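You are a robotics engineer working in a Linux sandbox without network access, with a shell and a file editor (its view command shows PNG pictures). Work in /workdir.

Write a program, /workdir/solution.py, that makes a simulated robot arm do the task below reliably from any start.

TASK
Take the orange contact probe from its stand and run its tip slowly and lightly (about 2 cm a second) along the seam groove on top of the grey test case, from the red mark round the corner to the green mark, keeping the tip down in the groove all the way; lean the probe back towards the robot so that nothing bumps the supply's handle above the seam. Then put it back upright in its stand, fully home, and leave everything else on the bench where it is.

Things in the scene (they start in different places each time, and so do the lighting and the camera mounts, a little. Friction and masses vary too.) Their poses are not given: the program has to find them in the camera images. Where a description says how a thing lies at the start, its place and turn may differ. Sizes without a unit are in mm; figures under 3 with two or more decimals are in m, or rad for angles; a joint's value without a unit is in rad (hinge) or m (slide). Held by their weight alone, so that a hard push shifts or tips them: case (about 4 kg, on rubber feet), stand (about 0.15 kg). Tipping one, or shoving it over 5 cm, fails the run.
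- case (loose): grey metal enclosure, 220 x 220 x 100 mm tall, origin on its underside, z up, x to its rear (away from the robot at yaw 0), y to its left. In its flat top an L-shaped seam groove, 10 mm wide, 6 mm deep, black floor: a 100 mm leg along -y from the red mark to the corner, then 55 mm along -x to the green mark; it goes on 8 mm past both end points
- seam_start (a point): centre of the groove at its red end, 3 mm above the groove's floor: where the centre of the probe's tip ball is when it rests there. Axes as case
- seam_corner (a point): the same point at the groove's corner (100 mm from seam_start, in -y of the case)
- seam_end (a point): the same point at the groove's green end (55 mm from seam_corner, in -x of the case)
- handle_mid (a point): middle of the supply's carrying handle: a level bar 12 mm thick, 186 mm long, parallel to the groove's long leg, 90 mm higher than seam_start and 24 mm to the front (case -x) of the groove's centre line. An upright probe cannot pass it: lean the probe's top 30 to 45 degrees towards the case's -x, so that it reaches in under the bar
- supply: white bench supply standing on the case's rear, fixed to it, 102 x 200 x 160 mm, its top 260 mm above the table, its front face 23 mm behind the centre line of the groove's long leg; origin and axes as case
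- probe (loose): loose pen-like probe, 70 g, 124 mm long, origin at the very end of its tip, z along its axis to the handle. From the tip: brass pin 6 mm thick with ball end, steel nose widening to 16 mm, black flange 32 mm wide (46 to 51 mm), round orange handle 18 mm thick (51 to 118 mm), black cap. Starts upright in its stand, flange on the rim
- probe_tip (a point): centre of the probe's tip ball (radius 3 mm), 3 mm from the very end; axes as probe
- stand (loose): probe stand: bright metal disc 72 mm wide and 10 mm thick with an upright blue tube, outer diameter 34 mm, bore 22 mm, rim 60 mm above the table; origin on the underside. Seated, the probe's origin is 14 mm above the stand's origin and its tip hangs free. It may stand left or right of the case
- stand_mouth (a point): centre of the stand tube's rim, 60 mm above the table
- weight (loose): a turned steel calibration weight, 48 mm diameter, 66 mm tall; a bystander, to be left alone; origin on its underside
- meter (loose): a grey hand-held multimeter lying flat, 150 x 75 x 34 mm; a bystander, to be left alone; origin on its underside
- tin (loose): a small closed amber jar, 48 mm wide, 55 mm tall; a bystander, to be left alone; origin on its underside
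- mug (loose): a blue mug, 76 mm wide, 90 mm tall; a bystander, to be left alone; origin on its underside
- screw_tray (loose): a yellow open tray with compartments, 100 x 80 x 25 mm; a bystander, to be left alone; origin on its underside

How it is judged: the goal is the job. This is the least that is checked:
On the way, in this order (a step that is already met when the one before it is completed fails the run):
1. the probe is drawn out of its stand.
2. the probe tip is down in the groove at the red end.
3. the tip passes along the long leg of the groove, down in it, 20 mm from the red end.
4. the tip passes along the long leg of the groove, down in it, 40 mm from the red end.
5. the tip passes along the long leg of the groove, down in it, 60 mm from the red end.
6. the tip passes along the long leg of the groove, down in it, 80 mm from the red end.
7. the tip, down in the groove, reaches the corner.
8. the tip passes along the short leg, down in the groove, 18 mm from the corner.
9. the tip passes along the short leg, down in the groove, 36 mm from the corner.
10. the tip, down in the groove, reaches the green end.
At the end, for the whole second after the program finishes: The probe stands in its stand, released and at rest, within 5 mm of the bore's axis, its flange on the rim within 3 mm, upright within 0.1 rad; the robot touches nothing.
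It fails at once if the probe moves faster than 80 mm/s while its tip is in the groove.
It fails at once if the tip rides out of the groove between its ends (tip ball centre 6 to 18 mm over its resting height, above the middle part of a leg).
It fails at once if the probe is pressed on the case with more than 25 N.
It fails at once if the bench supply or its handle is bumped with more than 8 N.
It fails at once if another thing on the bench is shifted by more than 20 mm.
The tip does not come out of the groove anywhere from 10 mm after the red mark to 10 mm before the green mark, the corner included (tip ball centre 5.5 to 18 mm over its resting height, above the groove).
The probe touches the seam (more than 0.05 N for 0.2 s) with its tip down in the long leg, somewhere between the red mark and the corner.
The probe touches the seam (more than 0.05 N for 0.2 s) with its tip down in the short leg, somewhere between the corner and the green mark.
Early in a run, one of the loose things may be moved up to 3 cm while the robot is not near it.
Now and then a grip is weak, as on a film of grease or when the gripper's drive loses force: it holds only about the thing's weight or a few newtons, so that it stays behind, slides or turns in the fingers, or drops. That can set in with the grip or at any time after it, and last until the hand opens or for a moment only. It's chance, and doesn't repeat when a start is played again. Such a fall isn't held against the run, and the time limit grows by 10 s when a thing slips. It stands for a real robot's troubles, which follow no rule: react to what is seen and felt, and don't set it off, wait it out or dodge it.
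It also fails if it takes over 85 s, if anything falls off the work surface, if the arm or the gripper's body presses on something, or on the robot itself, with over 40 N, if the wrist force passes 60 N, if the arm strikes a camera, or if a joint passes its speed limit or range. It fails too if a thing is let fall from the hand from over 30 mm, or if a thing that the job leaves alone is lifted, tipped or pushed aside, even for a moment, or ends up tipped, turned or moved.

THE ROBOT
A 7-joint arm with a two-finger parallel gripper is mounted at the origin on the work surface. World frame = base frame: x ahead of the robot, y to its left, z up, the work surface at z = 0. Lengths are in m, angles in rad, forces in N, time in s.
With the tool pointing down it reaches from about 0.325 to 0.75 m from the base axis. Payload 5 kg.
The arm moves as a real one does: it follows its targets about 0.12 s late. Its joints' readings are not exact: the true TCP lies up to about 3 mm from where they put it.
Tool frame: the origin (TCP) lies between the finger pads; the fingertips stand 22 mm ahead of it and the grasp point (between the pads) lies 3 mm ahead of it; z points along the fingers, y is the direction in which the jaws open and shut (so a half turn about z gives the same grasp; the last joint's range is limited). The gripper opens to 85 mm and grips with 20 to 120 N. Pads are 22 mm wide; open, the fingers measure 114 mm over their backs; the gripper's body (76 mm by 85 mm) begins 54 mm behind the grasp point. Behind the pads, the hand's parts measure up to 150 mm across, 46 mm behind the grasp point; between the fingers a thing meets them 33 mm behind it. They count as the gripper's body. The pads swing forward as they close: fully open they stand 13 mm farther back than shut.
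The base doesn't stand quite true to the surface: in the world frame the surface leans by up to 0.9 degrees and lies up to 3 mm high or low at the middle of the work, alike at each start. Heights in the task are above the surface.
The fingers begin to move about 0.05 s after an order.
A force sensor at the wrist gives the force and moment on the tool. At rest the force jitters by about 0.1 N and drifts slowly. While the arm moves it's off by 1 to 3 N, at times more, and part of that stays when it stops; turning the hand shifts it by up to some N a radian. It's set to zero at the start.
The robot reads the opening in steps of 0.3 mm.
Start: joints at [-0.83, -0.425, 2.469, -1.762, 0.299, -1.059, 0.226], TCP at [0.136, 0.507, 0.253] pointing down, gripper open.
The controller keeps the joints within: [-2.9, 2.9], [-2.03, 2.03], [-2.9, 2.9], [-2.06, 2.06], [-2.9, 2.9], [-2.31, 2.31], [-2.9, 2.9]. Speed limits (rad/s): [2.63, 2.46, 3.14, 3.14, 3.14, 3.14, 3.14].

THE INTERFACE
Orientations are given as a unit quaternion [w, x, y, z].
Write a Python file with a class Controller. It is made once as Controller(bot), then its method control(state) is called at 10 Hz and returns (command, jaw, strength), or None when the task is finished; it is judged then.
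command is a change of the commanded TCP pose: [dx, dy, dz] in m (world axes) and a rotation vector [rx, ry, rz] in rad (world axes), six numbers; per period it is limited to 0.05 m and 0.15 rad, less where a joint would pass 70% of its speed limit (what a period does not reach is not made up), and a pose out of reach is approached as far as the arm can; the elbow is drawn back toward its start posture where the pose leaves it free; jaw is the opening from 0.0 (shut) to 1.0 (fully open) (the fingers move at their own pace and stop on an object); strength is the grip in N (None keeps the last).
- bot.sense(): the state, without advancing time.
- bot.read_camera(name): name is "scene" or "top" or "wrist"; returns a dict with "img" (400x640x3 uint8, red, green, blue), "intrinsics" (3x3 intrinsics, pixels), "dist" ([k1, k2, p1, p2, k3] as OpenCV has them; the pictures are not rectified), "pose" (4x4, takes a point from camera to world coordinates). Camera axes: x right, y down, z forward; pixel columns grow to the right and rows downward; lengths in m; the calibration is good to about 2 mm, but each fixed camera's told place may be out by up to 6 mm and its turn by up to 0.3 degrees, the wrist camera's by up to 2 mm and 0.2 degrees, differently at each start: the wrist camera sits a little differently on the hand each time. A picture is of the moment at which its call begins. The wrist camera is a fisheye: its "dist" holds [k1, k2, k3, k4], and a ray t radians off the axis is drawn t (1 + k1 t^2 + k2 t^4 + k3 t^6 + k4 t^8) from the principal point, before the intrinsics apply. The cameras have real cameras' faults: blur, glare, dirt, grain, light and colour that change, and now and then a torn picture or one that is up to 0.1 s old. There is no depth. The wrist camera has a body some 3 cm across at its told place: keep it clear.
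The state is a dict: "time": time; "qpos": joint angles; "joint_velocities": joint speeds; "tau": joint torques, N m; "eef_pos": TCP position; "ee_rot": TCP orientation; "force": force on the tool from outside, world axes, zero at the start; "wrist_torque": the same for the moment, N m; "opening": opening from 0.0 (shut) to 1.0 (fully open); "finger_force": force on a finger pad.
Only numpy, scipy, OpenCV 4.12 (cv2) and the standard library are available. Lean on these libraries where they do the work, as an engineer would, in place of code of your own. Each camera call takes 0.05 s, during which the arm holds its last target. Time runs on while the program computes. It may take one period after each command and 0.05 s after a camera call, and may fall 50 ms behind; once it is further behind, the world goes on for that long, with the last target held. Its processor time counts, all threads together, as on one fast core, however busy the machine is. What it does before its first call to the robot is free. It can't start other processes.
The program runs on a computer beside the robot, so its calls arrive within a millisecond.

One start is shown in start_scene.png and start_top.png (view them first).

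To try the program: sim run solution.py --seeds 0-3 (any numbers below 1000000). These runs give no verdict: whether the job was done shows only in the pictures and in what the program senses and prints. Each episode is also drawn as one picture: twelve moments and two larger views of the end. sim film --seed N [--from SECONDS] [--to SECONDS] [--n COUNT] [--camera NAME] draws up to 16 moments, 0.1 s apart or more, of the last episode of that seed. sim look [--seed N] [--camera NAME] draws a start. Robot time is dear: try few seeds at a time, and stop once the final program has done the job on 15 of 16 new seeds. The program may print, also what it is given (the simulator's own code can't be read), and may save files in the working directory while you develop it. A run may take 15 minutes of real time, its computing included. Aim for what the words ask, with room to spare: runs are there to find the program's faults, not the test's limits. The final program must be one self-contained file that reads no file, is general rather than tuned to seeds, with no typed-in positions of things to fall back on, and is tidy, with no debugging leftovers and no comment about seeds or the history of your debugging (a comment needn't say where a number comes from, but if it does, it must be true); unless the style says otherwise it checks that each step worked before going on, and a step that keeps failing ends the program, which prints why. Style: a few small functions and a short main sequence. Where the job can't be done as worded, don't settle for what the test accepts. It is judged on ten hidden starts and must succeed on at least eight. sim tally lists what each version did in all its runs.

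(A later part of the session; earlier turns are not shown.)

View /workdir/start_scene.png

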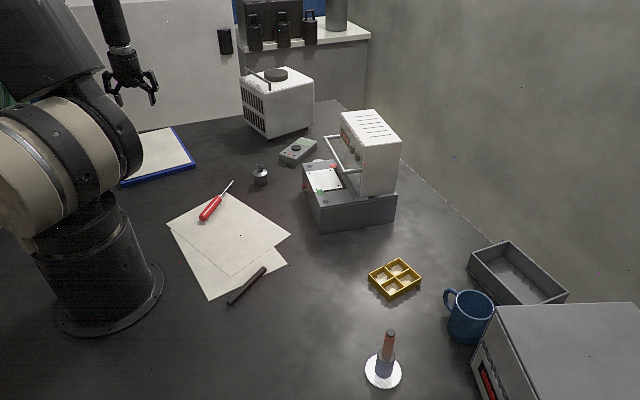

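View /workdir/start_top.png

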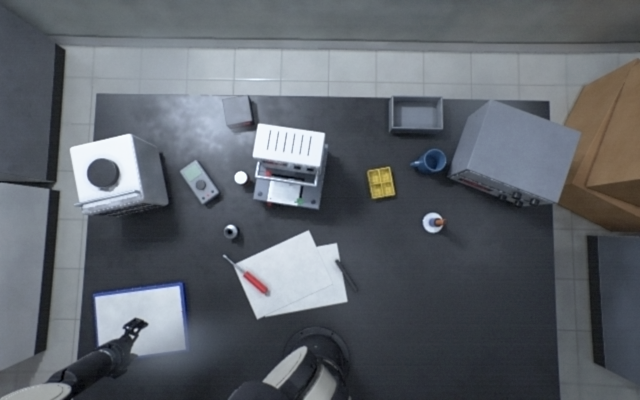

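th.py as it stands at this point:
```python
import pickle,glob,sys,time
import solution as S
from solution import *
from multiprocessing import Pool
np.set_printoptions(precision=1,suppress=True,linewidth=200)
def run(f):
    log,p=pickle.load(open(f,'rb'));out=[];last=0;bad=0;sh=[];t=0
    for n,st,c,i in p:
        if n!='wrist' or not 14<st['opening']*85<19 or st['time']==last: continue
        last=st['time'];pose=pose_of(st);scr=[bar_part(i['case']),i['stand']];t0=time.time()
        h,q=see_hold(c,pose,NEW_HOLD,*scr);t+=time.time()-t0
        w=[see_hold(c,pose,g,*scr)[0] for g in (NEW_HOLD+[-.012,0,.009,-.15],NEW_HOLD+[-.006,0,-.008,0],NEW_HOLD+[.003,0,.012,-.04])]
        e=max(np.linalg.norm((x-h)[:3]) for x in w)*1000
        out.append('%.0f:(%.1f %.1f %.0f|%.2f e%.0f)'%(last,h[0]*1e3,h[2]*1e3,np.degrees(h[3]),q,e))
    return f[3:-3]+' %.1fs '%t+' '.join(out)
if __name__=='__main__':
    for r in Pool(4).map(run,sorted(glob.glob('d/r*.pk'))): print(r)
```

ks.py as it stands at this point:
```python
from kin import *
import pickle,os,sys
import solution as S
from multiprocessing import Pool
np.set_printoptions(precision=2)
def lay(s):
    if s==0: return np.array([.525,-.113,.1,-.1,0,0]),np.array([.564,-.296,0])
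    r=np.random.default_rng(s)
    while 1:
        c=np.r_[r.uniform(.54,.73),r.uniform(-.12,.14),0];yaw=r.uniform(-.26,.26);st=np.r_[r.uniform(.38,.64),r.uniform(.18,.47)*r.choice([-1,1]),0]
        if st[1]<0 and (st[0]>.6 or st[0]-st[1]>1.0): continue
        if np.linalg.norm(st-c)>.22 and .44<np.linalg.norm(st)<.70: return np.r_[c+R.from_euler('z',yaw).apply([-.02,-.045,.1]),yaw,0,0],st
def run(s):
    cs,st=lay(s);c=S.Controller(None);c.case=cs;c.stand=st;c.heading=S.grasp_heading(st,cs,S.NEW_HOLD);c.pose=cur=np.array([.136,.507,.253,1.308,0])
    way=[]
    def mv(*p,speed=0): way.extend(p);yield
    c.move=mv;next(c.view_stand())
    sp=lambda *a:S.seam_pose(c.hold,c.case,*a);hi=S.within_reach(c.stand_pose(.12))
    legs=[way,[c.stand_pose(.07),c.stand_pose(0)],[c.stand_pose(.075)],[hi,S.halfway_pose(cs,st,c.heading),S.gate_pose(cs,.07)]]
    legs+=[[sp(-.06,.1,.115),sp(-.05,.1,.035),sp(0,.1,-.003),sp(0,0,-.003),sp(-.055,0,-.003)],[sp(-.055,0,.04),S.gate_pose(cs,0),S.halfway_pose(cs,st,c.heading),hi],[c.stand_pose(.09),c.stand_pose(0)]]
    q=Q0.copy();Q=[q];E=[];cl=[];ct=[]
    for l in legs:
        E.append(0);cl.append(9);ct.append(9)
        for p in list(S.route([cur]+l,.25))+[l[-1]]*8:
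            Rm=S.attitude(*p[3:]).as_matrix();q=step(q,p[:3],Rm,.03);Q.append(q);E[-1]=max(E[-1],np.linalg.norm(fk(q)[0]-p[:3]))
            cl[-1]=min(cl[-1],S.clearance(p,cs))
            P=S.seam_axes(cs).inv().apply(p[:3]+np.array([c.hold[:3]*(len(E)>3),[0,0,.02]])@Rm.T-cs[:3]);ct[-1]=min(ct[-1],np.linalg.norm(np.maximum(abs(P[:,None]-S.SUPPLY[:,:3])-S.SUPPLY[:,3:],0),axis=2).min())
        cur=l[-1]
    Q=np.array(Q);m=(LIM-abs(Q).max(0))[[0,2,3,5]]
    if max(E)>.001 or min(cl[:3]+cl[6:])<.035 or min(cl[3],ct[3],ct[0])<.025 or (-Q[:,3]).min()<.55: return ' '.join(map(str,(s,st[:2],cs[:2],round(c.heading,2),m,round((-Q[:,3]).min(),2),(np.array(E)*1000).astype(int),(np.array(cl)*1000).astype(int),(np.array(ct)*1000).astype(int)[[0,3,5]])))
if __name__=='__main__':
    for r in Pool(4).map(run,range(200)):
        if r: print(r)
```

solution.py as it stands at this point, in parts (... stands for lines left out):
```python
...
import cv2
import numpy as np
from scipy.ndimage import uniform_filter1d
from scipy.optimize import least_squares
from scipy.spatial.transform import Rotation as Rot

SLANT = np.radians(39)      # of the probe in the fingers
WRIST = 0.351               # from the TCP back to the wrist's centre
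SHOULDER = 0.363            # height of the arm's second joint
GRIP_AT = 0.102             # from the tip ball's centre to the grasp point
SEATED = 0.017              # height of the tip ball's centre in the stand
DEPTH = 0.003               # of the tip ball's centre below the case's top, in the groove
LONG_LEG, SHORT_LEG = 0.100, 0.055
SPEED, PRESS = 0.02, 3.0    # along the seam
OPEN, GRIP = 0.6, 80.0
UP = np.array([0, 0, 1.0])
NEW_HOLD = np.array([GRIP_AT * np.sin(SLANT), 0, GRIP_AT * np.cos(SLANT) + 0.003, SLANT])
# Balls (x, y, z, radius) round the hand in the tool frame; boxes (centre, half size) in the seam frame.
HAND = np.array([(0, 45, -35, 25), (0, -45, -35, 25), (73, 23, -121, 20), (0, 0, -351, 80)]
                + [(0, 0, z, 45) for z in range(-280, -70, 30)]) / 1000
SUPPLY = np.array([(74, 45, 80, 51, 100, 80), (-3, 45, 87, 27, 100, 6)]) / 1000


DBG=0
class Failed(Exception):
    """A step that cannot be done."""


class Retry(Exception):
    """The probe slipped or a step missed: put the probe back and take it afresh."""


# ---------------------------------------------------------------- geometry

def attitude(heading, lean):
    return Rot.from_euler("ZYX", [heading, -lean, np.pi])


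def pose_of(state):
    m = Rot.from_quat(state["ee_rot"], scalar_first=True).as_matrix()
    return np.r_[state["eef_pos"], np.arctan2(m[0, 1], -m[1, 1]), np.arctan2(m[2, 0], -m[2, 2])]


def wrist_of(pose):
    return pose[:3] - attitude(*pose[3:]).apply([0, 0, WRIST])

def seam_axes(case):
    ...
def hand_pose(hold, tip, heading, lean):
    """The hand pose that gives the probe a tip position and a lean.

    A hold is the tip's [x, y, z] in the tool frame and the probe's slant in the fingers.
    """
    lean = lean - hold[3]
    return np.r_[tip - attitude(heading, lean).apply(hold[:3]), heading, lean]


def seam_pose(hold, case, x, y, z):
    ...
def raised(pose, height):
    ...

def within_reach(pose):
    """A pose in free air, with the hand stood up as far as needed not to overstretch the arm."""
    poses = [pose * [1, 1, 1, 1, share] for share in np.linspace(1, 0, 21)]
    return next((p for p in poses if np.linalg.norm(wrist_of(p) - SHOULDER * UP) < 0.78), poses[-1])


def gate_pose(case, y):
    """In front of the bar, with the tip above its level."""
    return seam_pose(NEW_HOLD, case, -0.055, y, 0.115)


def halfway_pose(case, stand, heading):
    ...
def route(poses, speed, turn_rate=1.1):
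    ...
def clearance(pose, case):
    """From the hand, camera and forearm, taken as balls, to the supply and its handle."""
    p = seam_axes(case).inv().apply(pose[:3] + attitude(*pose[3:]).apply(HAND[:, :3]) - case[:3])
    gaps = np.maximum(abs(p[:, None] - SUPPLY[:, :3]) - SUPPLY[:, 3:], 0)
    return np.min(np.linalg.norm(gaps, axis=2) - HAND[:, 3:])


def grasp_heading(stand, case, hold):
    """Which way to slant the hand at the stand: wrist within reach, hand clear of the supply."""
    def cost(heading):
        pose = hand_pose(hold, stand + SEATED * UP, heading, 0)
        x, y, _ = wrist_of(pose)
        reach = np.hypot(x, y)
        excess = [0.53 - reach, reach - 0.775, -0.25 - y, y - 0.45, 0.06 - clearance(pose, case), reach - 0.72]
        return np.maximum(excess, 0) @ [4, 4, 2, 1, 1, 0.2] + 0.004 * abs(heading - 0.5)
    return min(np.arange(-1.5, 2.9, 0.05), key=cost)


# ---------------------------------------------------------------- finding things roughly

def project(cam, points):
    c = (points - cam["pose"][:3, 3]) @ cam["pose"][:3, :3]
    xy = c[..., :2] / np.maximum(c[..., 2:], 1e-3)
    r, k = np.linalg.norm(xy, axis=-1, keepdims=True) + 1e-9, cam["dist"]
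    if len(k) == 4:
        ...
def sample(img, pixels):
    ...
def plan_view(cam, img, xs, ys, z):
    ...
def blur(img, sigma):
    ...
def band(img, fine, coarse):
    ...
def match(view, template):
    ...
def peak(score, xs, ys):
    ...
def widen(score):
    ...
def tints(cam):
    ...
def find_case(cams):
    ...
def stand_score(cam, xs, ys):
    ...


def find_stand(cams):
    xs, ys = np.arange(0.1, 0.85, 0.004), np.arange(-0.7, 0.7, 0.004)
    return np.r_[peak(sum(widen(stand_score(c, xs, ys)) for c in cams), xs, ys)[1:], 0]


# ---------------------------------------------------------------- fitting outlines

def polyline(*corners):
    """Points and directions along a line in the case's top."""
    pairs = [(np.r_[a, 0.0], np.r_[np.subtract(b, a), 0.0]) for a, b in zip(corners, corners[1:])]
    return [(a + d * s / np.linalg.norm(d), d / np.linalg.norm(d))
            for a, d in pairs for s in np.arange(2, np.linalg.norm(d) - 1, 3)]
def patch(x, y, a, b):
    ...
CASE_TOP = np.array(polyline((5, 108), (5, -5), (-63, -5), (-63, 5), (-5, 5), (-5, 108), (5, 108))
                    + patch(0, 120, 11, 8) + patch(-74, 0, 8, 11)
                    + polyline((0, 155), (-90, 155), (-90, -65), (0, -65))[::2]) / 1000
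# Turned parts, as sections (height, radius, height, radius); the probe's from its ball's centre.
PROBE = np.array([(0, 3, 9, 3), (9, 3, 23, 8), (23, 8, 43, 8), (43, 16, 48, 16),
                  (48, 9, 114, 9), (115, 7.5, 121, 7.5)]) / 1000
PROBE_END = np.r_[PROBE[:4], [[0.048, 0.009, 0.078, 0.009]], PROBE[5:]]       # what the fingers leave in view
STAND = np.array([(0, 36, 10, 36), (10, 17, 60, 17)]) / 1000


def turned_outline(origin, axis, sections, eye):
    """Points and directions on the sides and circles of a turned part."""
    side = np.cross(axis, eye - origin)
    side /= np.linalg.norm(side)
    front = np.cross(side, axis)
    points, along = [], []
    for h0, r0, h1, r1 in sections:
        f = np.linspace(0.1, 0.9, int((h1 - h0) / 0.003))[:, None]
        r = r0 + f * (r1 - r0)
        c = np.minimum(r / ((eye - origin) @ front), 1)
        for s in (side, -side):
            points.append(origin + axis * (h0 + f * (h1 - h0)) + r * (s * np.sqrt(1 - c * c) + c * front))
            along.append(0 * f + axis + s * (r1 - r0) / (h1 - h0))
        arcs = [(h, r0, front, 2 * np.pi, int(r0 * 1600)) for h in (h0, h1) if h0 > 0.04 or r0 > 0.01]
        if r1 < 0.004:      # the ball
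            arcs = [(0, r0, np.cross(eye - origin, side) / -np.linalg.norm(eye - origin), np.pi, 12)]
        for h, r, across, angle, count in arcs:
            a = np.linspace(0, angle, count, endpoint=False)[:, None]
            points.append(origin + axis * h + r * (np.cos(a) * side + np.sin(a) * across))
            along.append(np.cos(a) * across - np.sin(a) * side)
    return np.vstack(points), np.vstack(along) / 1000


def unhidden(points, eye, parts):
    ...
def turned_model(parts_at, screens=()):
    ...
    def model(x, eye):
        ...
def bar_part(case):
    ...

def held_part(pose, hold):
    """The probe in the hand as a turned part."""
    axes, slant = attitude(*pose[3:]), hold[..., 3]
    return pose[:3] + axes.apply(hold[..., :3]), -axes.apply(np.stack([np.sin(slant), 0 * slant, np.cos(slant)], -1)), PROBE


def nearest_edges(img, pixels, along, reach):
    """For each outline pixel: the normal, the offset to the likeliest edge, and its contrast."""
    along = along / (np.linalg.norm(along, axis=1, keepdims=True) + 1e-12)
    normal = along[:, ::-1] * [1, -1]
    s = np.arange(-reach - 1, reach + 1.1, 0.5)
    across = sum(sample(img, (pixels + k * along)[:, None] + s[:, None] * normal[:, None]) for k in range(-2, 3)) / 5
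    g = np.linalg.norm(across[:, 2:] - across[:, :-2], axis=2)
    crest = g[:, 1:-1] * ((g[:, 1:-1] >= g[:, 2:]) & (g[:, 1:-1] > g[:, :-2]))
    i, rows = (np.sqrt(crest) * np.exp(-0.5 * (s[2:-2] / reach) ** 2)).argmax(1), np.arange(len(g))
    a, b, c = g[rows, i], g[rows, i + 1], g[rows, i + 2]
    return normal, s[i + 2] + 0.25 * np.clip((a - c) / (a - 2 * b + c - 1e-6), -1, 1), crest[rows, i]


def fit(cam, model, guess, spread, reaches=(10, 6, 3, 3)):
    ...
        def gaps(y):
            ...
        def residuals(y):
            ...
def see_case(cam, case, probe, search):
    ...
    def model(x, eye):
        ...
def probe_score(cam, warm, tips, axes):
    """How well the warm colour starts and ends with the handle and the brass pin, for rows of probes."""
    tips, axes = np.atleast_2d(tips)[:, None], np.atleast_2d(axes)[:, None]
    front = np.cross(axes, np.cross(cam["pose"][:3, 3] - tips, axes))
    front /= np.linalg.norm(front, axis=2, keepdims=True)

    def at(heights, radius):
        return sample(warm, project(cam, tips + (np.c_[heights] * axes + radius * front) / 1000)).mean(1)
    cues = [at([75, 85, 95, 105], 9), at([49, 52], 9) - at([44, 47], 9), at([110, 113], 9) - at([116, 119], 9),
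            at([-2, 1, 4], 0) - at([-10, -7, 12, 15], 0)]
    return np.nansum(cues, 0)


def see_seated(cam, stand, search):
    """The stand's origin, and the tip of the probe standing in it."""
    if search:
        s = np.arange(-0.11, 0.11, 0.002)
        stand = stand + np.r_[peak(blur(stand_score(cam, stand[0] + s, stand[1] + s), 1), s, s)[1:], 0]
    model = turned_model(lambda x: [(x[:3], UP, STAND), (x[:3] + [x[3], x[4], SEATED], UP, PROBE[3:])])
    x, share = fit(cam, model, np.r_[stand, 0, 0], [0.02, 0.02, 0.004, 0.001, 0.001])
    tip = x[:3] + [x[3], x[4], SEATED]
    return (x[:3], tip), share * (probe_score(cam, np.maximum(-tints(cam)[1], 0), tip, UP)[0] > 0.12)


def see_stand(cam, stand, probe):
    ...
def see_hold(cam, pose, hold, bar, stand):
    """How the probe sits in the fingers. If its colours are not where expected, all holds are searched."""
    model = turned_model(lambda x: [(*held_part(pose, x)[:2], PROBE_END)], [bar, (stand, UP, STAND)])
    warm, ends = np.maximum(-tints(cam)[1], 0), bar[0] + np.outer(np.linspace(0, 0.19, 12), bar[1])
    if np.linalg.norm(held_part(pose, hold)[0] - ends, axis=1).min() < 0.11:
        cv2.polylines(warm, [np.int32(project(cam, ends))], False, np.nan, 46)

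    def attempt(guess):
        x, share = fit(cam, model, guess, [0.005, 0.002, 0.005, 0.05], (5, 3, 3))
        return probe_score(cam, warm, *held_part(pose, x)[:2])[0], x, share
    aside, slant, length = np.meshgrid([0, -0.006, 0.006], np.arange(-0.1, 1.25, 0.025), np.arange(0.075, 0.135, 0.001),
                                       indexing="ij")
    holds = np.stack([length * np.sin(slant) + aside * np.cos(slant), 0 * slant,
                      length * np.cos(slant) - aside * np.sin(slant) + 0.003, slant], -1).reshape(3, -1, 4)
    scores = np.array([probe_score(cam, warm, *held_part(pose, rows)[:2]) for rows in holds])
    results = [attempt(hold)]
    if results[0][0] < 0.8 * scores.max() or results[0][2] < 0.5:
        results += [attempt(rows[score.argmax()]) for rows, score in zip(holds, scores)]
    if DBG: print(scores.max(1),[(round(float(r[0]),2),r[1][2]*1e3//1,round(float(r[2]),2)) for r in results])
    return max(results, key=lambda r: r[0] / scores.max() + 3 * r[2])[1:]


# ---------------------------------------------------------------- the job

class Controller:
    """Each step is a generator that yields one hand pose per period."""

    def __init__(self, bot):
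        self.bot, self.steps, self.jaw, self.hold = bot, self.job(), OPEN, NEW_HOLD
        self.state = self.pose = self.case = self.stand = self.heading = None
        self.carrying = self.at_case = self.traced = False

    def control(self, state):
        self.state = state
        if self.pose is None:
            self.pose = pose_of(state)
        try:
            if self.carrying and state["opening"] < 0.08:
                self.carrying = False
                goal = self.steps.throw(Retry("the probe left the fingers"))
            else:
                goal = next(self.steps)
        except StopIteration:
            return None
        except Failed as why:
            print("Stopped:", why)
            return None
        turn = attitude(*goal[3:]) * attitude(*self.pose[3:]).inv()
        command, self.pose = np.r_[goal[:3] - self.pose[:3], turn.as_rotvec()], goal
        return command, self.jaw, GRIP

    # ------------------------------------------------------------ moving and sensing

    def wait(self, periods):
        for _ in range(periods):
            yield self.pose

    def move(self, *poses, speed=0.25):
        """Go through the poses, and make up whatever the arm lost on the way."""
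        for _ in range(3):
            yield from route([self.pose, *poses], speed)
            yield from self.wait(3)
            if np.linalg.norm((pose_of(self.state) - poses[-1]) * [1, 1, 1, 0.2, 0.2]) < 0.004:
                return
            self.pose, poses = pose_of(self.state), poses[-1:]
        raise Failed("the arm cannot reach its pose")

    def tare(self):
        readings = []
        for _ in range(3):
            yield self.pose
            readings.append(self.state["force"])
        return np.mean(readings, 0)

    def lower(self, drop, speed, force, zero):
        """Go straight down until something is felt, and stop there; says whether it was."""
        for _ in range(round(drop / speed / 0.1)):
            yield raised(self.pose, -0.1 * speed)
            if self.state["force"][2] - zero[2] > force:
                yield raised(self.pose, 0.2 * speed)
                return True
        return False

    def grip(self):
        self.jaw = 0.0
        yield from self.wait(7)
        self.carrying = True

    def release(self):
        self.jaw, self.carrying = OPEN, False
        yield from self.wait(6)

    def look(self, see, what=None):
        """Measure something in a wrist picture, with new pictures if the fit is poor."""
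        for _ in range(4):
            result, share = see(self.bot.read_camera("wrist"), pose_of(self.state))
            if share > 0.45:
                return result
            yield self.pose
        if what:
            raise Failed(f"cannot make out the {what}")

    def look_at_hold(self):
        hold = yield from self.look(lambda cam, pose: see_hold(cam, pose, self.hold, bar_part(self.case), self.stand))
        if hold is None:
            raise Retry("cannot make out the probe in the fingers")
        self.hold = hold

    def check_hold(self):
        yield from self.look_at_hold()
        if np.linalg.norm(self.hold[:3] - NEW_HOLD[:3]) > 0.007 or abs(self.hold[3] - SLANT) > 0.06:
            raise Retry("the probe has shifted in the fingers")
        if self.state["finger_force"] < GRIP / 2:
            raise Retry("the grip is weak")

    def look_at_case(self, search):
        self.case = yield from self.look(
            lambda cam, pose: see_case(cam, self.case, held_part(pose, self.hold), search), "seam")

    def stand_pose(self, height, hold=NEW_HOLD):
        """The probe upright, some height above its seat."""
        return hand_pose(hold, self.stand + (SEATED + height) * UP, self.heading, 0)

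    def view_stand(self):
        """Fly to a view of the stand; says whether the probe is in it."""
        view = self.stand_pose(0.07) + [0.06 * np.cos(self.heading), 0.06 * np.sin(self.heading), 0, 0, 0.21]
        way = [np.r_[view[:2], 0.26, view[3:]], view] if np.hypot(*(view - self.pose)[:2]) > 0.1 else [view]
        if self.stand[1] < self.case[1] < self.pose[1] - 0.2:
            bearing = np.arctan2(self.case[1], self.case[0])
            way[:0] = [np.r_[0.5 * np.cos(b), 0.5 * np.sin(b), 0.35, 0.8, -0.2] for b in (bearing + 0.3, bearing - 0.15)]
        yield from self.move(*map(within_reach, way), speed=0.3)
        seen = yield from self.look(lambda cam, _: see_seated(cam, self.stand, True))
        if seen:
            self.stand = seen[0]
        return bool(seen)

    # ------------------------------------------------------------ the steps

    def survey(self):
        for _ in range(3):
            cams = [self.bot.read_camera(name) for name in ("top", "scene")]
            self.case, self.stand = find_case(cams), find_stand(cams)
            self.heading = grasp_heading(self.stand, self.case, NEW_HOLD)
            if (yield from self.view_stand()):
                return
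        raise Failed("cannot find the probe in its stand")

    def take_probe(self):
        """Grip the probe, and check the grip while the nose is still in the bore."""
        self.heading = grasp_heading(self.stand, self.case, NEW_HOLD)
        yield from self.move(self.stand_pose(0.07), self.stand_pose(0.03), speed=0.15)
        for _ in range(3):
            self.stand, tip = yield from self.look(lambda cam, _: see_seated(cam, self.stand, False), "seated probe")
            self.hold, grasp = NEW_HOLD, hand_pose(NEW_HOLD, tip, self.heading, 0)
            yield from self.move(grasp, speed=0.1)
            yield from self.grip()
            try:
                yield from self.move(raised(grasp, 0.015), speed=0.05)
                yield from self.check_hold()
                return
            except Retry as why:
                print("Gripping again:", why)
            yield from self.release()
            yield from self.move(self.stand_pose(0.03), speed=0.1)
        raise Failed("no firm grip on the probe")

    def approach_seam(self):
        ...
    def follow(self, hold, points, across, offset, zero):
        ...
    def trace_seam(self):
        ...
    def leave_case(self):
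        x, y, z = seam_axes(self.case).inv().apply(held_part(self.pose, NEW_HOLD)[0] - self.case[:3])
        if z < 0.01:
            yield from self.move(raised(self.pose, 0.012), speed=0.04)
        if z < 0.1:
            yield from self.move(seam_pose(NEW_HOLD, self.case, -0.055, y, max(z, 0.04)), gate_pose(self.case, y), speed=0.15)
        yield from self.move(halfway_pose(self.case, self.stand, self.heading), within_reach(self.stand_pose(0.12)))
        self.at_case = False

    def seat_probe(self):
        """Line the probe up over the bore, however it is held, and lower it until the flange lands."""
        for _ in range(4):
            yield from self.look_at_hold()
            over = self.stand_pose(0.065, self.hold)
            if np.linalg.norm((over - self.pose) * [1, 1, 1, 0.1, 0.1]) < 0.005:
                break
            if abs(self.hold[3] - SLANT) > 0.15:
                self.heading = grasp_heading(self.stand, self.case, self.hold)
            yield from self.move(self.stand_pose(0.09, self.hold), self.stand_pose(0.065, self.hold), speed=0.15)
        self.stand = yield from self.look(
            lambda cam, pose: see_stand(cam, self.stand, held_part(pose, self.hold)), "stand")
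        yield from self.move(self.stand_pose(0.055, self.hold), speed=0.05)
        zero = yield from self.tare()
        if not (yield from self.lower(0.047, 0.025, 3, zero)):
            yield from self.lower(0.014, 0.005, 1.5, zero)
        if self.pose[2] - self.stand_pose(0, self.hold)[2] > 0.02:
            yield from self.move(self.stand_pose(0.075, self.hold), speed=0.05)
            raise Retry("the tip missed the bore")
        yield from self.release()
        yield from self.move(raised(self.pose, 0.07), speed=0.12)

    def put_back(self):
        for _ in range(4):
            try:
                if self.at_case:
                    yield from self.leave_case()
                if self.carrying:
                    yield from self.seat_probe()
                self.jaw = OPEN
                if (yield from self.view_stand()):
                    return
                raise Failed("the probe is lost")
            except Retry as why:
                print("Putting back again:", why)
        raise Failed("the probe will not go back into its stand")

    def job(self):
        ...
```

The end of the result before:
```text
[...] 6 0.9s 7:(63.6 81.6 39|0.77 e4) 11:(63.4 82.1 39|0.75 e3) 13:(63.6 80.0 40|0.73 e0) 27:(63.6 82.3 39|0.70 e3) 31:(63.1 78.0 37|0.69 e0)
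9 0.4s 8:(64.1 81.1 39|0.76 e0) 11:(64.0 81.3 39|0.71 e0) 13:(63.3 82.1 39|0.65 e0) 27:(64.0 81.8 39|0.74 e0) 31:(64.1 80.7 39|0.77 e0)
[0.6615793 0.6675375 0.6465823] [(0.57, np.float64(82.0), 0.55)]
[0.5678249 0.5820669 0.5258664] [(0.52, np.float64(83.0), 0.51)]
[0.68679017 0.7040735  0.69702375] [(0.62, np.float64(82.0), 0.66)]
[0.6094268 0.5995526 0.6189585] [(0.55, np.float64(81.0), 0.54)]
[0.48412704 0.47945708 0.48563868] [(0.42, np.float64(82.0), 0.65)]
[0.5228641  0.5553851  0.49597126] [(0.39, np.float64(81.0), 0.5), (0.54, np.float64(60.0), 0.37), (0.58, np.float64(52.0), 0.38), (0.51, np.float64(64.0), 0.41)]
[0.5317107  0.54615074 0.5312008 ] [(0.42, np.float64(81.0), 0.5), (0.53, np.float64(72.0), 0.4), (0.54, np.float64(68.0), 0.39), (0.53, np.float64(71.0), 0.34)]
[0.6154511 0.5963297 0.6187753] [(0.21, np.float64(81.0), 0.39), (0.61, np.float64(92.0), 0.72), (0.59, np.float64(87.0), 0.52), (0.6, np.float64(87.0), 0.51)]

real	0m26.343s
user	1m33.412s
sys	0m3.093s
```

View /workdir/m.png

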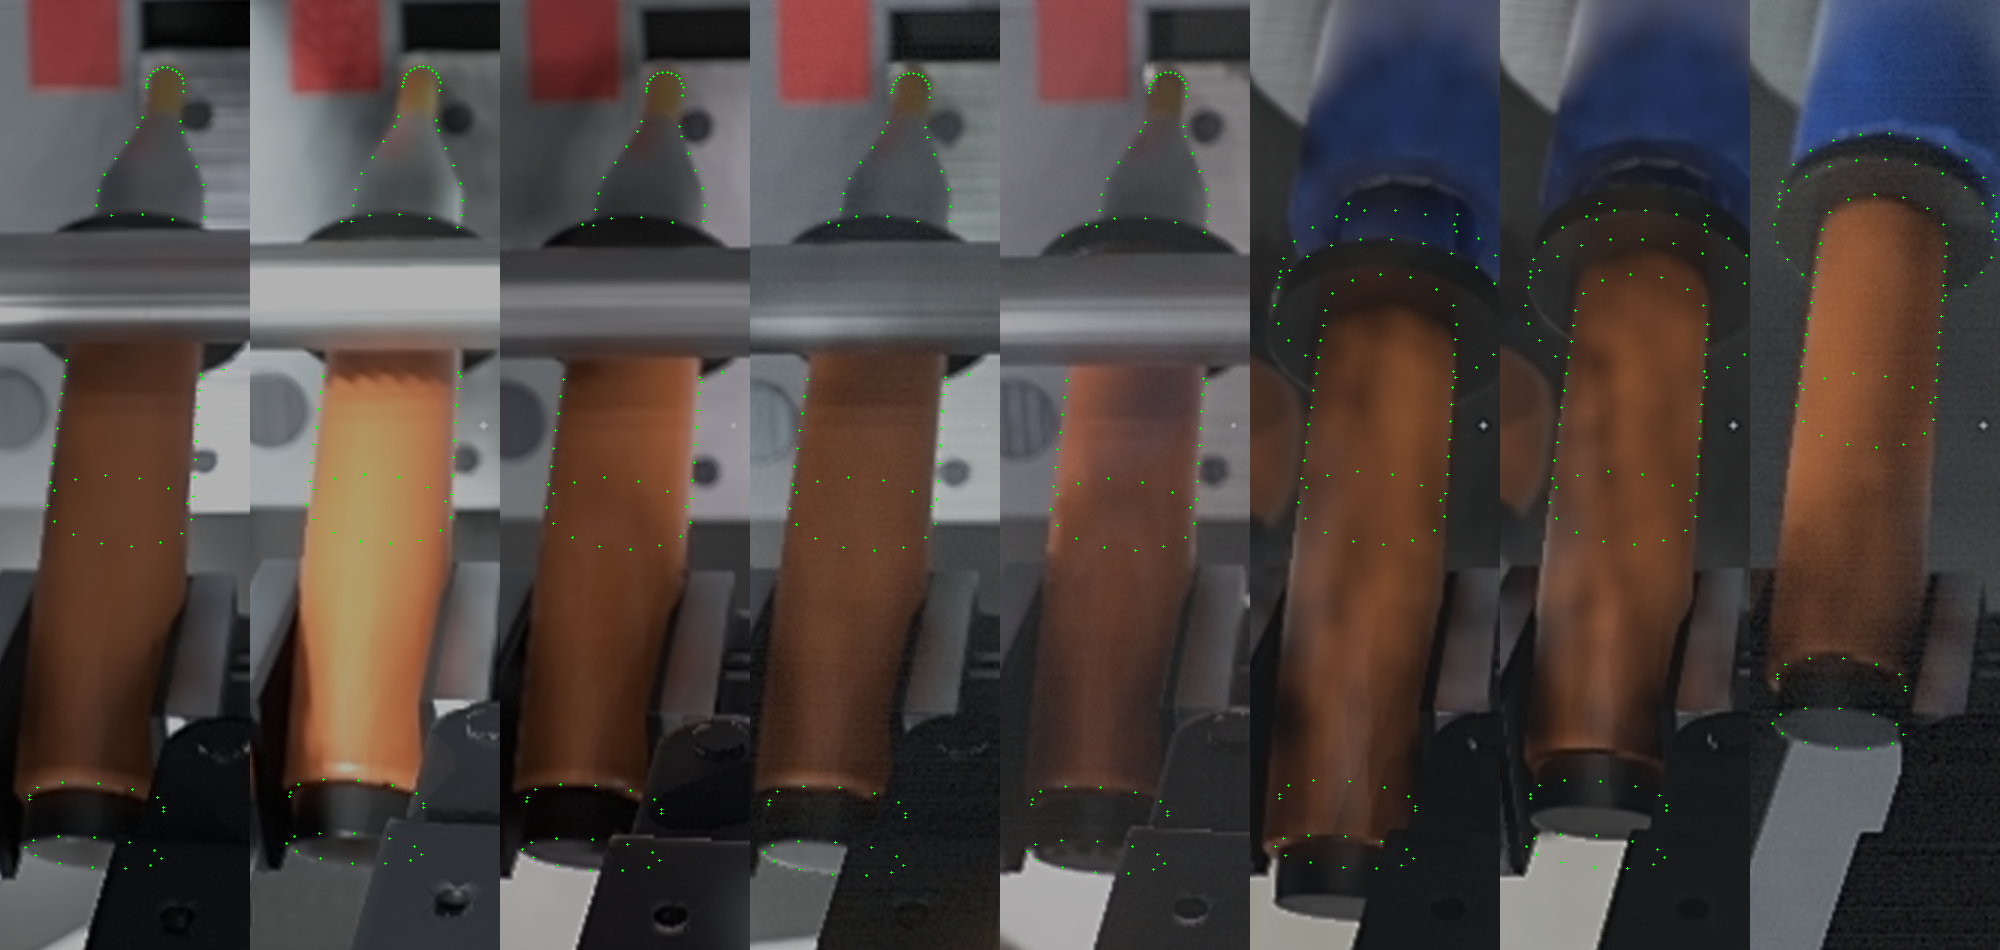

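```bash
cd /workdir; python3 - <<'E'
exec(open('ed.py').read())
rep("for h in (h0, h1) if h0 > 0.04 or r0 > 0.01]","for h in (h0, h1) if h in RIMS]")
rep("STAND = np","RIMS = np.array([0, 10, 60, 43, 48, 115, 121]) / 1000       # heights at which a circle shows\nSTAND = np")
between("    front = np.cross(axes, np.cross(cam","def see_seated",'''    side = np.cross(cam["pose"][:3, 3] - tips, axes)
    side /= np.linalg.norm(side, axis=2, keepdims=True)

    def at(heights, ahead, aside=0):
        offsets = np.c_[heights] * axes + ahead * np.cross(axes, side) + aside * side
        return sample(warm, project(cam, tips + offsets / 1000)).mean(1)
    cues = [at([75, 85, 95, 105], 9), at([49, 52], 9) - at([44, 47], 9), at([110, 113], 9) - at([116, 119], 9),
            at([-2, 1, 4], 0) - at([-10, -7, 12, 15], 0)]
    cues += [0.5 * (at([70, 76], 0, 8 * s) - at([70, 76], 0, 10 * s)) for s in (-1, 1)]
    return np.nansum(cues, 0)


''')
rep("[0.02, 0.02, 0.004, 0.001, 0.001]","[0.02, 0.02, 0.004, 0.002, 0.002]")
rep("np.arange(-0.1, 1.25, 0.025), np.arange(0.075, 0.135, 0.001)","np.arange(-0.1, 1.25, 0.03), np.arange(0.08, 0.135, 0.0015)")
rep("results[0][0] < 0.8 * scores.max() or results[0][2] < 0.5","results[0][0] < 0.8 * scores.max() or results[0][2] < 0.6")
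save()
E
export OMP_NUM_THREADS=1; time python3 th.py; cat > ts.py <<'E'
import pickle,glob
from solution import *
np.set_printoptions(precision=1,suppress=True,linewidth=200)
for f in sorted(glob.glob('d/r*.pk')):
    log,p=pickle.load(open(f,'rb'));o=[]
    for n,st,c,i in p:
        if n!='wrist':continue
        pose=pose_of(st)
        if st['opening']>.5:
            (s,t),q=see_seated(c,i['stand'],pose[4]>-.6);o.append('%s%s %.2f %.2f'%(s*1e3,(t-s)[:2]*1e3,q,probe_score(c,np.maximum(-tints(c)[1],0),t,UP)[0]))
        elif pose[4]<-.4 and abs(held_part(pose,i['hold'])[0][2]-i['stand'][2]-.085)<.008 and st['time']>25:
            r=[see_stand(c,i['stand']+d,held_part(pose,i['hold'])) for d in([0,0,0],[.02,.015,0])];o.append('E%s %.2f %.1f'%(r[0][0]*1e3,r[0][1],np.linalg.norm(r[0][0]-r[1][0])*1e3))
    print(f[3:-3],' | '.join(o))
E
python3 ts.py
```

```text
1 1.2s 9:(74.8 92.9 40|0.73 e0) 15:(64.5 81.1 39|0.74 e3) 16:(64.2 80.8 38|0.77 e1) 19:(64.0 81.2 39|0.78 e0) 21:(63.3 81.3 38|0.63 e0) 26:(64.3 81.0 39|0.68 e12) 35:(64.4 80.6 39|0.68 e0) 40:(63.6 81.1 38|0.73 e1) 42:(63.9 81.2 38|0.71 e0)
100 1.1s 7:(64.0 81.3 38|0.70 e5) 8:(64.3 81.4 39|0.78 e0) 12:(64.5 81.5 39|0.81 e1) 14:(64.1 82.3 39|0.64 e0) 19:(65.7 81.1 41|0.66 e38) 27:(65.5 80.8 40|0.77 e0) 33:(64.6 81.1 39|0.70 e0) 34:(64.5 81.1 39|0.71 e0)
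101 1.3s 9:(65.7 81.1 41|0.73 e5) 11:(64.2 83.0 39|0.89 e4) 13:(63.9 82.7 39|0.87 e4) 16:(64.0 80.3 39|0.72 e4) 20:(64.8 83.5 40|0.62 e37) 30:(65.9 78.6 40|0.83 e0) 35:(64.4 79.8 39|0.86 e0) 36:(64.2 82.7 39|0.83 e3)
102 0.0s 
103 3.6s 7:(64.0 80.9 39|0.81 e1) 8:(64.1 80.6 39|0.76 e0) 12:(49.6 94.6 28|0.81 e0) 15:(49.8 94.4 28|0.79 e0) 20:(49.7 94.4 28|0.88 e0) 21:(49.6 94.6 28|0.87 e0) 36:(63.7 74.3 41|0.70 e0) 41:(68.4 82.4 40|0.72 e0) 43:(68.1 82.8 40|0.78 e0) 46:(68.0 82.7 39|0.75 e0) 58:(63.7 80.3 39|0.72 e2) 59:(63.7 80.3 39|0.80 e0) 63:(63.6 80.5 39|0.85 e0) 65:(63.2 81.0 39|0.68 e0) 69:(64.7 80.3 41|0.64 e38) 78:(64.8 79.5 40|0.77 e0) 84:(63.8 80.1 39|0.77 e0) 85:(63.8 80.1 39|0.74 e0)
104 0.9s 7:(64.2 81.6 39|0.72 e1) 9:(63.9 81.5 39|0.85 e0) 11:(64.0 82.0 39|0.80 e0) 13:(63.4 82.5 39|0.73 e0) 17:(64.6 82.1 40|0.71 e38) 26:(64.8 81.5 40|0.81 e0) 31:(63.8 81.4 39|0.87 e0) 32:(63.8 81.5 39|0.83 e0)
105 1.4s 9:(64.7 82.6 40|0.75 e2) 10:(64.5 82.4 39|0.72 e0) 14:(64.5 82.5 39|0.80 e0) 16:(64.3 83.8 40|0.63 e0) 21:(65.5 82.7 41|0.63 e32) 30:(65.2 82.1 40|0.80 e0) 36:(64.5 82.2 39|0.77 e0) 37:(64.6 82.4 39|0.79 e0)
106 1.1s 7:(65.0 82.1 40|0.73 e1) 9:(64.1 82.2 39|0.83 e0) 11:(64.0 82.6 39|0.78 e0) 14:(63.4 83.3 39|0.65 e1) 18:(64.4 82.4 40|0.64 e38) 27:(64.9 82.0 40|0.68 e1) 32:(64.2 82.2 39|0.79 e0) 34:(64.1 82.3 39|0.86 e0)
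11 0.4s 8:(64.3 81.3 39|0.76 e3) 11:(64.2 81.9 39|0.81 e0) 13:(63.9 82.1 39|0.77 e0) 27:(64.5 81.7 39|0.79 e0) 31:(64.4 81.3 39|0.73 e0)
16 0.6s 9:(63.8 81.6 39|0.80 e1) 12:(63.6 81.0 39|0.82 e0) 14:(63.1 81.7 39|0.68 e0) 28:(63.8 81.2 39|0.75 e0) 30:(63.8 80.9 39|0.77 e0)
18 0.7s 8:(64.5 81.6 39|0.70 e0) 10:(60.4 86.7 36|0.81 e0) 13:(62.7 86.3 39|0.61 e3) 26:(60.7 86.9 36|0.80 e0) 29:(60.5 86.4 36|0.76 e0)
4 0.5s 10:(64.3 81.8 39|0.77 e0) 12:(64.2 82.2 39|0.79 e0) 14:(64.0 82.7 39|0.69 e1) 28:(64.6 82.1 40|0.73 e0) 31:(64.2 81.7 39|0.80 e0)
6 0.5s 7:(63.7 81.6 39|0.80 e3) 11:(63.5 82.1 39|0.80 e3) 13:(64.2 82.8 40|0.68 e4) 27:(63.7 82.2 40|0.74 e3) 31:(62.8 82.6 38|0.76 e5)
9 0.5s 8:(64.1 81.0 39|0.79 e0) 11:(64.1 81.6 39|0.77 e1) 13:(63.3 82.2 39|0.72 e1) 27:(64.0 81.8 39|0.80 e0) 31:(64.1 80.7 39|0.82 e0)
1 [ 481.5 -465.1   -0.4][ 0.6 -1.4] 0.70 0.69 | [ 480.7 -465.     0.2][ 1.  -1.1] 0.65 0.79 | [ 480.8 -465.     0.2][-1.1 -0.7] 0.65 0.78 | E[ 478.9 -464.4   -0.8] 0.70 0.0 | E[ 478.9 -464.4   -0.8] 0.71 0.0 | [ 479.9 -465.6   -0.7][-0.6 -0.5] 0.64 0.69
100 [551.  260.9   1.7][ 0.4 -0.6] 0.72 0.72 | [549.6 261.7   4.7][0.  0.5] 0.67 0.79 | E[549.4 261.    2.1] 0.86 0.1 | E[549.4 260.9   2.1] 0.83 0.0 | [550.9 261.1   2.5][ 0.1 -2.3] 0.72 0.70
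101 [ 583.4 -376.7   -4.7][1.1 0.7] 0.57 0.71 | [ 584.4 -373.    -0.9][1.2 0.3] 0.53 0.84 | E[ 583.8 -372.4   -2.6] 0.51 0.1 | E[ 583.6 -372.6   -2.8] 0.47 0.3 | [ 581.9 -377.9   -6. ][-0.3  0.8] 0.57 0.64
102 
103 [477.3 378.1   2.7][ 0.5 -0.5] 0.67 0.69 | [476.1 377.4   4.5][0.1 0.4] 0.71 0.71 | [468.1 381.2   0.7][-1.5  0.7] 0.71 0.38 | [476.2 377.3   0.2][-2.5  2.7] 0.58 0.56 | [474.6 378.5   4.7][-0.7  1.2] 0.77 0.72 | E[475.1 377.9   3. ] 0.81 0.0 | E[475.2 377.9   2.8] 0.85 0.0 | E[475.3 377.9   3.2] 0.87 0.0 | E[475.3 377.8   3.2] 0.81 0.0 | [480.  375.8   3.4][ 0.4 -1.6] 0.65 0.72 | [478.9 375.5   5.1][-0.1 -1.1] 0.74 0.72 | E[479.1 374.9   3.3] 0.79 0.0 | E[478.7 374.7   2.5] 0.85 0.0 | E[478.6 374.8   2.7] 0.83 0.0 | [479.6 375.3   2.4][ 1.8 -2. ] 0.69 0.70
104 [381.4 232.3   1.3][-0.4 -0.8] 0.63 0.68 | [381.8 233.6   3.6][ 0.9 -0.6] 0.63 0.77 | E[381.4 233.8   1.1] 0.71 0.0 | E[381.5 233.8   1.2] 0.69 0.0 | [381.5 232.3   1.1][-1.8 -0. ] 0.62 0.70
105 [ 441.4 -329.7   -1.2][ 0.6 -0.8] 0.59 0.51 | [ 442.3 -327.8    0.1][ 0.4 -1.3] 0.61 0.63 | E[ 442.5 -327.5   -0.8] 0.71 0.0 | E[ 442.6 -327.5   -0.8] 0.73 0.2 | [ 443.3 -328.6   -0.4][-0.4  0.5] 0.62 0.50
106 [633.6 240.6   1.8][ 1.  -0.6] 0.71 0.79 | [632.7 241.5   3.7][0.7 0.5] 0.65 0.87 | E[632.3 241.5   2.2] 0.74 0.1 | E[632.3 241.4   2.1] 0.68 0.1 | [633.7 241.    2.2][-0.2 -1.3] 0.71 0.75
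11 [445.1 453.2   1.5][-1.2 -0. ] 0.67 0.68 | [445.5 454.    3. ][-0.2 -1. ] 0.61 0.79 | E[445.7 454.6   1.3] 0.71 0.0 | E[445.6 454.6   1.2] 0.71 0.1 | [445.  454.9   2.3][0.6 0. ] 0.66 0.79
16 [ 552.  -277.8   -0.2][-0.2 -0.7] 0.65 0.58 | [ 551.6 -276.6    1. ][ 0.7 -0.3] 0.66 0.52 | E[ 550.7 -276.9   -1.6] 0.76 0.0 | E[ 550.5 -276.9   -1.8] 0.71 0.2 | [ 550.1 -277.5   -0.5][-0.4  0.5] 0.72 0.46
18 [457.  384.5   3.2][-0.9 -0.6] 0.74 0.39 | [457.7 385.    4.3][-0.1 -1.2] 0.72 0.35 | E[457.5 385.7   2. ] 0.86 0.0 | E[457.5 385.6   2. ] 0.87 0.0 | [457.4 385.6   2.9][-0.3  0.7] 0.75 0.43
4 [ 518.6 -391.7   -2.9][ 0.3 -1.3] 0.66 0.74 | [ 517.6 -391.4   -2. ][ 0.8 -1.1] 0.54 0.85 | E[ 516.7 -391.4   -3.9] 0.63 0.0 | E[ 516.7 -391.3   -3.9] 0.63 0.0 | [ 515.7 -392.4   -4.8][-0.7  0. ] 0.63 0.76
6 [635.6 297.9   1.5][0.7 0.2] 0.61 0.45 | [634.3 297.4   2.4][ 1. -0.] 0.70 0.53 | E[634.  297.3   2.4] 0.83 0.1 | E[634.  297.1   2.3] 0.84 0.1 | [634.3 297.2   4.3][-0.2 -0.7] 0.66 0.56
9 [488.4 379.7  -0.8][-0.   0.3] 0.64 0.59 | [484.2 380.9   4.6][-0.2  0.8] 0.63 0.59 | E[483.7 380.4   2.4] 0.80 0.0 | E[483.6 380.5   2.5] 0.78 0.0 | [485.  379.9   3.8][-0.5 -0.1] 0.63 0.46

real	0m29.605s
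user	1m38.445s
sys	0m3.399s
```

```bash
cd /workdir; cp solution.py v1.py; python3 - <<'E'
exec(open('ed.py').read())
s=s.replace("DBG=0\n","");between("    if DBG:","    return max(results, key=lambda r: r[0] /","")
between("def grasp_heading","# ---------------------------------------------------------------- finding",'''def strain(pose, case):
    """How far a low pose is from being within the joints' ranges and clear of the case."""
    x, y, _ = wrist_of(pose)
    reach, twist = np.hypot(x, y), abs(pose[3] - np.arctan2(y, x) - 0.4)
    excess = [0.53 - reach, reach - 0.775, -0.25 - y, y - 0.45, 0.06 - clearance(pose, case), reach - 0.72, twist - 2.6]
    return np.maximum(excess, 0) @ [4, 4, 2, 1, 1, 0.2, 1]


def grasp_heading(stand, case, hold):
    """Which way to slant the hand at the stand."""
    return min(np.arange(-1.5, 2.9, 0.05),
               key=lambda h: strain(hand_pose(hold, stand + SEATED * UP, h, 0), case) + 0.004 * abs(h - 0.5))


def pick_plan(fallen, slant):
    """The hold and the hand pose for a fallen probe, with the fingertips just clear of the bench."""
    tip, axis, _ = fallen_part(fallen)
    lean = np.pi / 2 + TILT - slant
    hold = hold_of(slant, 0.09, 0.008 - 0.019 * np.cos(lean) - 0.011 * abs(np.sin(lean)))
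    middle = np.arctan2(tip[1], tip[0]) + 0.4
    return hold, hand_pose(hold, tip, middle + wrapped(fallen[3] - middle), np.pi / 2 + TILT)


def best_pick(fallen, case):
    """A slanted pick that suits the stand, or failing that a pick and a place to lay the probe for one."""
    hold, pose = pick_plan(fallen, PICK_SLANT)
    plans = [(strain(pose, case), hold, pose, None)]
    for slant in np.radians([96, 80, 112, 128]):
        hold, pose = pick_plan(fallen, slant)
        for bearing in np.arange(0, 2 * np.pi, 0.2):
            turned = np.r_[fallen[:3], bearing]
            place, again = pick_plan(turned, slant)[1], pick_plan(turned, PICK_SLANT)[1]
            cost = max(strain(p, case) for p in (pose, place, again)) + 0.05 + 0.005 * abs(place[3] - pose[3])
            plans.append((cost, hold, pose, (turned, place)))
    cost, *plan = min(plans, key=lambda plan: plan[0])
    if cost > 0.25:
        raise Failed("the fallen probe lies out of reach")
    return plan


''')
rep('''SUPPLY = np.array([(74, 45, 80, 51, 100, 80), (-3, 45, 87, 27, 100, 6)]) / 1000''','''BOXES = np.array([(74, 45, 80, 51, 100, 80), (-3, 45, 87, 27, 100, 6), (20, 45, -60, 110, 110, 45)]) / 1000''')
s=s.replace("SUPPLY[","BOXES[").replace("to the supply and its handle.","to the supply, its handle and the case.")
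rep('''NEW_HOLD = np.array([GRIP_AT * np.sin(SLANT), 0, GRIP_AT * np.cos(SLANT) + 0.003, SLANT])
''','')
rep("WRIST = 0.351","PICK_SLANT = np.radians(50)  # the same for a probe picked off the bench\nTILT = 0.1                  # a fallen probe rests on its flange and its far end, tip up\nWRIST = 0.351")
rep('''def attitude(''','''def hold_of(slant, length, aside):
    """A hold is the tip's [x, y, z] in the tool frame and the probe's slant in the fingers."""
    sin, cos = np.sin(slant), np.cos(slant)
    return np.stack([length * sin + aside * cos, 0 * slant, length * cos - aside * sin + 0.003, slant], -1)


NEW_HOLD = hold_of(SLANT, GRIP_AT, 0)


def wrapped(angle):
    return (angle + np.pi) % (2 * np.pi) - np.pi


def attitude(''')
rep('''    """The hand pose that gives the probe a tip position and a lean.

    A hold is the tip's [x, y, z] in the tool frame and the probe's slant in the fingers.
    """''','''    """The hand pose that gives the probe a tip position and a lean."""''')
between("    holds = np.stack([length","    scores =","    holds = hold_of(slant, length, aside).reshape(3, -1, 4)\n")
rep('''def pose_of(state):
    m = Rot.from_quat(state["ee_rot"], scalar_first=True).as_matrix()
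    return np.r_[state["eef_pos"], np.arctan2(m[0, 1], -m[1, 1]), np.arctan2(m[2, 0], -m[2, 2])]''','''def pose_of(state, near=0.0):
    """The measured hand pose, with its heading taken near a given one."""
    m = Rot.from_quat(state["ee_rot"], scalar_first=True).as_matrix()
    return np.r_[state["eef_pos"], near + wrapped(np.arctan2(m[0, 1], -m[1, 1]) - near), np.arctan2(m[2, 0], -m[2, 2])]''')
rep('''            if np.linalg.norm((pose_of(self.state) - poses[-1]) * [1, 1, 1, 0.2, 0.2]) < 0.004:
                return
            self.pose, poses = pose_of(self.state), poses[-1:]''','''            actual = pose_of(self.state, self.pose[3])
            if np.linalg.norm((actual - self.pose) * [1, 1, 1, 0.2, 0.2]) < 0.004:
                return
            self.pose, poses = actual, poses[-1:]''')
rep('''def gate_pose(''','''def cruise_pose(pose):
    """Hand upright, high over everything on the bench, at about the bearing of a pose."""
    bearing = max(np.arctan2(pose[1], pose[0]), -0.45)
    return np.array([0.52 * np.cos(bearing), 0.52 * np.sin(bearing), 0.35, np.clip(pose[3], -1.5, 2.5), 0])


def view_pose(spot, heading):
    """For a look at something on the bench."""
    pose = hand_pose(NEW_HOLD, spot + 0.087 * UP, heading, 0)
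    return within_reach(pose + [0.06 * np.cos(heading), 0.06 * np.sin(heading), 0, 0, 0.21])


def gate_pose(''')
rep('''# ---------------------------------------------------------------- fitting''','''def find_fallen(cams, before):
    """Where orange has newly appeared: on the bench, or at the level of the case's top."""
    def orange(cam):
        r, g, b = cv2.split(blur(cam["img"], 1))
        return np.minimum(r - g, 2 * (g - b)) / (r + g + b + 30)
    fresh = [np.clip(band(orange(c) - cv2.dilate(orange(b), np.ones((5, 5))), 0.5, 15), 0, 0.1) for c, b in zip(cams, before)]
    xs, ys = np.arange(0.15, 0.85, 0.004), np.arange(-0.7, 0.7, 0.004)
    found = [(*peak(sum(blur(plan_view(c, f, xs, ys, z), 2.5) for c, f in zip(cams, fresh)), xs, ys), z)
             for z in (0.012, 0.112)]
    return np.array(max(found)[1:])


# ---------------------------------------------------------------- fitting''')
rep('''def nearest_edges''','''def fallen_part(fallen):
    """A fallen probe is the [x, y, z] of its handle's middle and the bearing of its tip."""
    bearing = fallen[..., 3]
    axis = -np.stack([np.cos(bearing) * np.cos(TILT), np.sin(bearing) * np.cos(TILT), 0 * bearing + np.sin(TILT)], -1)
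    return fallen[..., :3] - 0.081 * axis, axis, PROBE


def nearest_edges''')
rep('''# ---------------------------------------------------------------- the job''','''def see_fallen(cam, spot):
    """The fallen probe near a spot; both ways round are tried."""
    s = np.arange(-0.04, 0.041, 0.004)
    grid = np.stack(np.meshgrid(spot[0] + s, spot[1] + s, spot[2], np.arange(0, 2 * np.pi, 0.1)), -1).reshape(-1, 4)
    best = grid[probe_score(cam, np.maximum(-tints(cam)[1], 0), *fallen_part(grid)[:2]).argmax()]
    model = turned_model(lambda x: [fallen_part(x)])
    return max((fit(cam, model, best + [0, 0, 0, turn], [0.01, 0.01, 0.003, 0.2]) for turn in (0, np.pi)),
               key=lambda r: r[1])


# ---------------------------------------------------------------- the job''')
between("    def view_stand","    # ------------------------------------------------------------ the steps",'''    def fly(self, goal):
        """To a pose anywhere: up, round the base and down, unless it is near by."""
        way = [goal]
        if np.hypot(*(goal - self.pose)[:2]) > 0.12 or abs(goal[3] - self.pose[3]) > 0.5:
            up, over = [within_reach(raised(p, max(0.26 - p[2], 0))) for p in (self.pose, goal)]
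            way = [up, cruise_pose(up), cruise_pose(over), over, goal]
        yield from self.move(*way, speed=0.35)

    def view_stand(self):
        """Says whether the probe is in the stand."""
        yield from self.fly(view_pose(self.stand, self.heading))
        seen = yield from self.look(lambda cam, _: see_seated(cam, self.stand, True))
        if seen:
            self.stand = seen[0]
        return bool(seen)

    def overview(self):
        """Pictures from the fixed cameras, with the arm out of their way."""
        if self.pose is not self.home:
            yield from self.fly(self.home)
        return [self.bot.read_camera(name) for name in ("top", "scene")]

''')
rep('''            cams = [self.bot.read_camera(name) for name in ("top", "scene")]
            self.case, self.stand = find_case(cams), find_stand(cams)''','''            self.first_pictures = yield from self.overview()
            self.case, self.stand = find_case(self.first_pictures), find_stand(self.first_pictures)''')
rep("            self.pose = pose_of(state)\n","            self.pose = self.home = pose_of(state)\n")
rep("self.state = self.pose = self.case = self.stand = self.heading = None\n        self.carrying = self.at_case","self.state = self.pose = self.home = self.case = self.stand = self.heading = self.first_pictures = None\n        self.carrying = self.fallen = self.at_case")
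rep('''                self.carrying = False
''','''                self.carrying = False
                self.fallen = np.hypot(*(held_part(self.pose, self.hold)[0] - self.stand)[:2]) > 0.04
''')
rep('''        self.heading = grasp_heading(self.stand, self.case, NEW_HOLD)
        yield from self.move(self.stand_pose(0.07), self.stand_pose(0.03), speed=0.15)''','''        yield from self.move(self.stand_pose(0.07), self.stand_pose(0.03), speed=0.15)''')
rep('''        yield from self.move(halfway_pose(self.case, self.stand, self.heading), within_reach(self.stand_pose(0.12)))
        self.at_case = False
''','''        self.at_case = False
        if self.carrying:
            yield from self.move(halfway_pose(self.case, self.stand, self.heading), within_reach(self.stand_pose(0.12)))

    def pick_up(self):
        """Pick the fallen probe up, first turning it on the bench if need be, and bring it to the stand."""
        self.jaw = OPEN
        spot = find_fallen((yield from self.overview()), self.first_pictures)
        floor = spot - 0.012 * UP
        yield from self.fly(view_pose(floor, grasp_heading(floor, self.case, NEW_HOLD)))
        fallen = yield from self.look(lambda cam, _: see_fallen(cam, spot), "fallen probe")
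        self.hold, pose, turn = best_pick(fallen, self.case)
        if turn:
            fallen, place = turn
            pose = yield from self.pick(fallen, pose)
            yield from self.move(raised(pose, 0.07), raised(place, 0.07), raised(place, pose[2] - place[2] + 0.001))
            yield from self.release()
            self.hold, pose = pick_plan(fallen, PICK_SLANT)
        yield from self.pick(fallen, pose)
        self.fallen, self.heading = False, grasp_heading(self.stand, self.case, self.hold)
        yield from self.fly(within_reach(self.stand_pose(0.1, self.hold)))

    def pick(self, fallen, pose):
        yield from self.fly(raised(pose, 0.06))
        fallen = yield from self.look(lambda cam, _: see_fallen(cam, fallen[:3]), "fallen probe")
        pose = pick_plan(fallen, self.hold[3])[1]
        yield from self.move(raised(pose, 0.04), pose, speed=0.1)
        yield from self.grip()
        return pose
''')
rep('''            if abs(self.hold[3] - SLANT) > 0.15:
                self.heading = grasp_heading(self.stand, self.case, self.hold)
''','')
rep('''                if self.carrying:
                    yield from self.seat_probe()
                self.jaw = OPEN
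                if (yield from self.view_stand()):
                    return
                raise Failed("the probe is lost")
''','''                if self.fallen:
                    yield from self.pick_up()
                if self.carrying:
                    yield from self.seat_probe()
                self.jaw = OPEN
                if (yield from self.view_stand()):
                    return
                self.fallen = True
''')
rep('''        return command, self.jaw, GRIP
''','''        weak = self.carrying and state["finger_force"] < GRIP / 2
        return command, self.jaw, 120.0 if weak else GRIP
''')
save()
E
sed -i 's/S.SUPPLY/S.BOXES[:2]/g; s/c.move=mv;next(c.view_stand())/c.move=mv;next(c.view_stand());way=way[1:]/' ks.py;  OMP_NUM_THREADS=1 python3 ks.py; grep -n "def pick_up" -A22 solution.py | head -5
```

```text
0 [ 0.56 -0.3 ] [ 0.53 -0.11] 0.55 [0.01 0.28 0.12 0.44] 0.64 [0 0 0 0 0 0 0] [16 13 14 39 10 32 13] [69 30 23]
8 [ 0.5  -0.25] [ 0.59 -0.06] 0.1 [0.   0.35 0.16 0.25] 0.65 [0 0 0 0 0 2 1] [55 58 65 78 10 53 64] [120  31  24]
22 [ 0.55 -0.31] [ 0.58 -0.11] 0.5 [0.   0.32 0.13 0.45] 0.65 [0 0 0 0 0 0 0] [42 23 25 61 11 53 23] [105  29  23]
83 [ 0.46 -0.28] [ 0.58 -0.15] 0.15 [0.01 0.31 0.18 0.45] 0.94 [0 0 0 0 0 0 0] [16 15 17 53 11 53 15] [68 33 27]
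113 [ 0.54 -0.31] [ 0.53 -0.12] 0.45 [0.   0.34 0.13 0.4 ] 0.63 [0 1 0 0 0 1 1] [24 18 19 45 11 33 18] [81 30 23]
115 [ 0.59 -0.18] [ 0.65 -0.01] 1.85 [0.43 0.29 0.   0.7 ] 1.18 [0 0 0 0 0 0 0] [17 20 26 53 11 53 26] [75 32 24]
168 [ 0.59 -0.35] [ 0.58 -0.16] 0.8 [0.   0.32 0.18 0.59] 0.66 [0 0 0 0 0 0 0] [34 21 23 56 11 53 21] [85 33 25]
697:    def pick_up(self):
698-        """Pick the fallen probe up, first turning it on the bench if need be, and bring it to the stand."""
699-        self.jaw = OPEN
700-        spot = find_fallen((yield from self.overview()), self.first_pictures)
701-        floor = spot - 0.012 * UP
```

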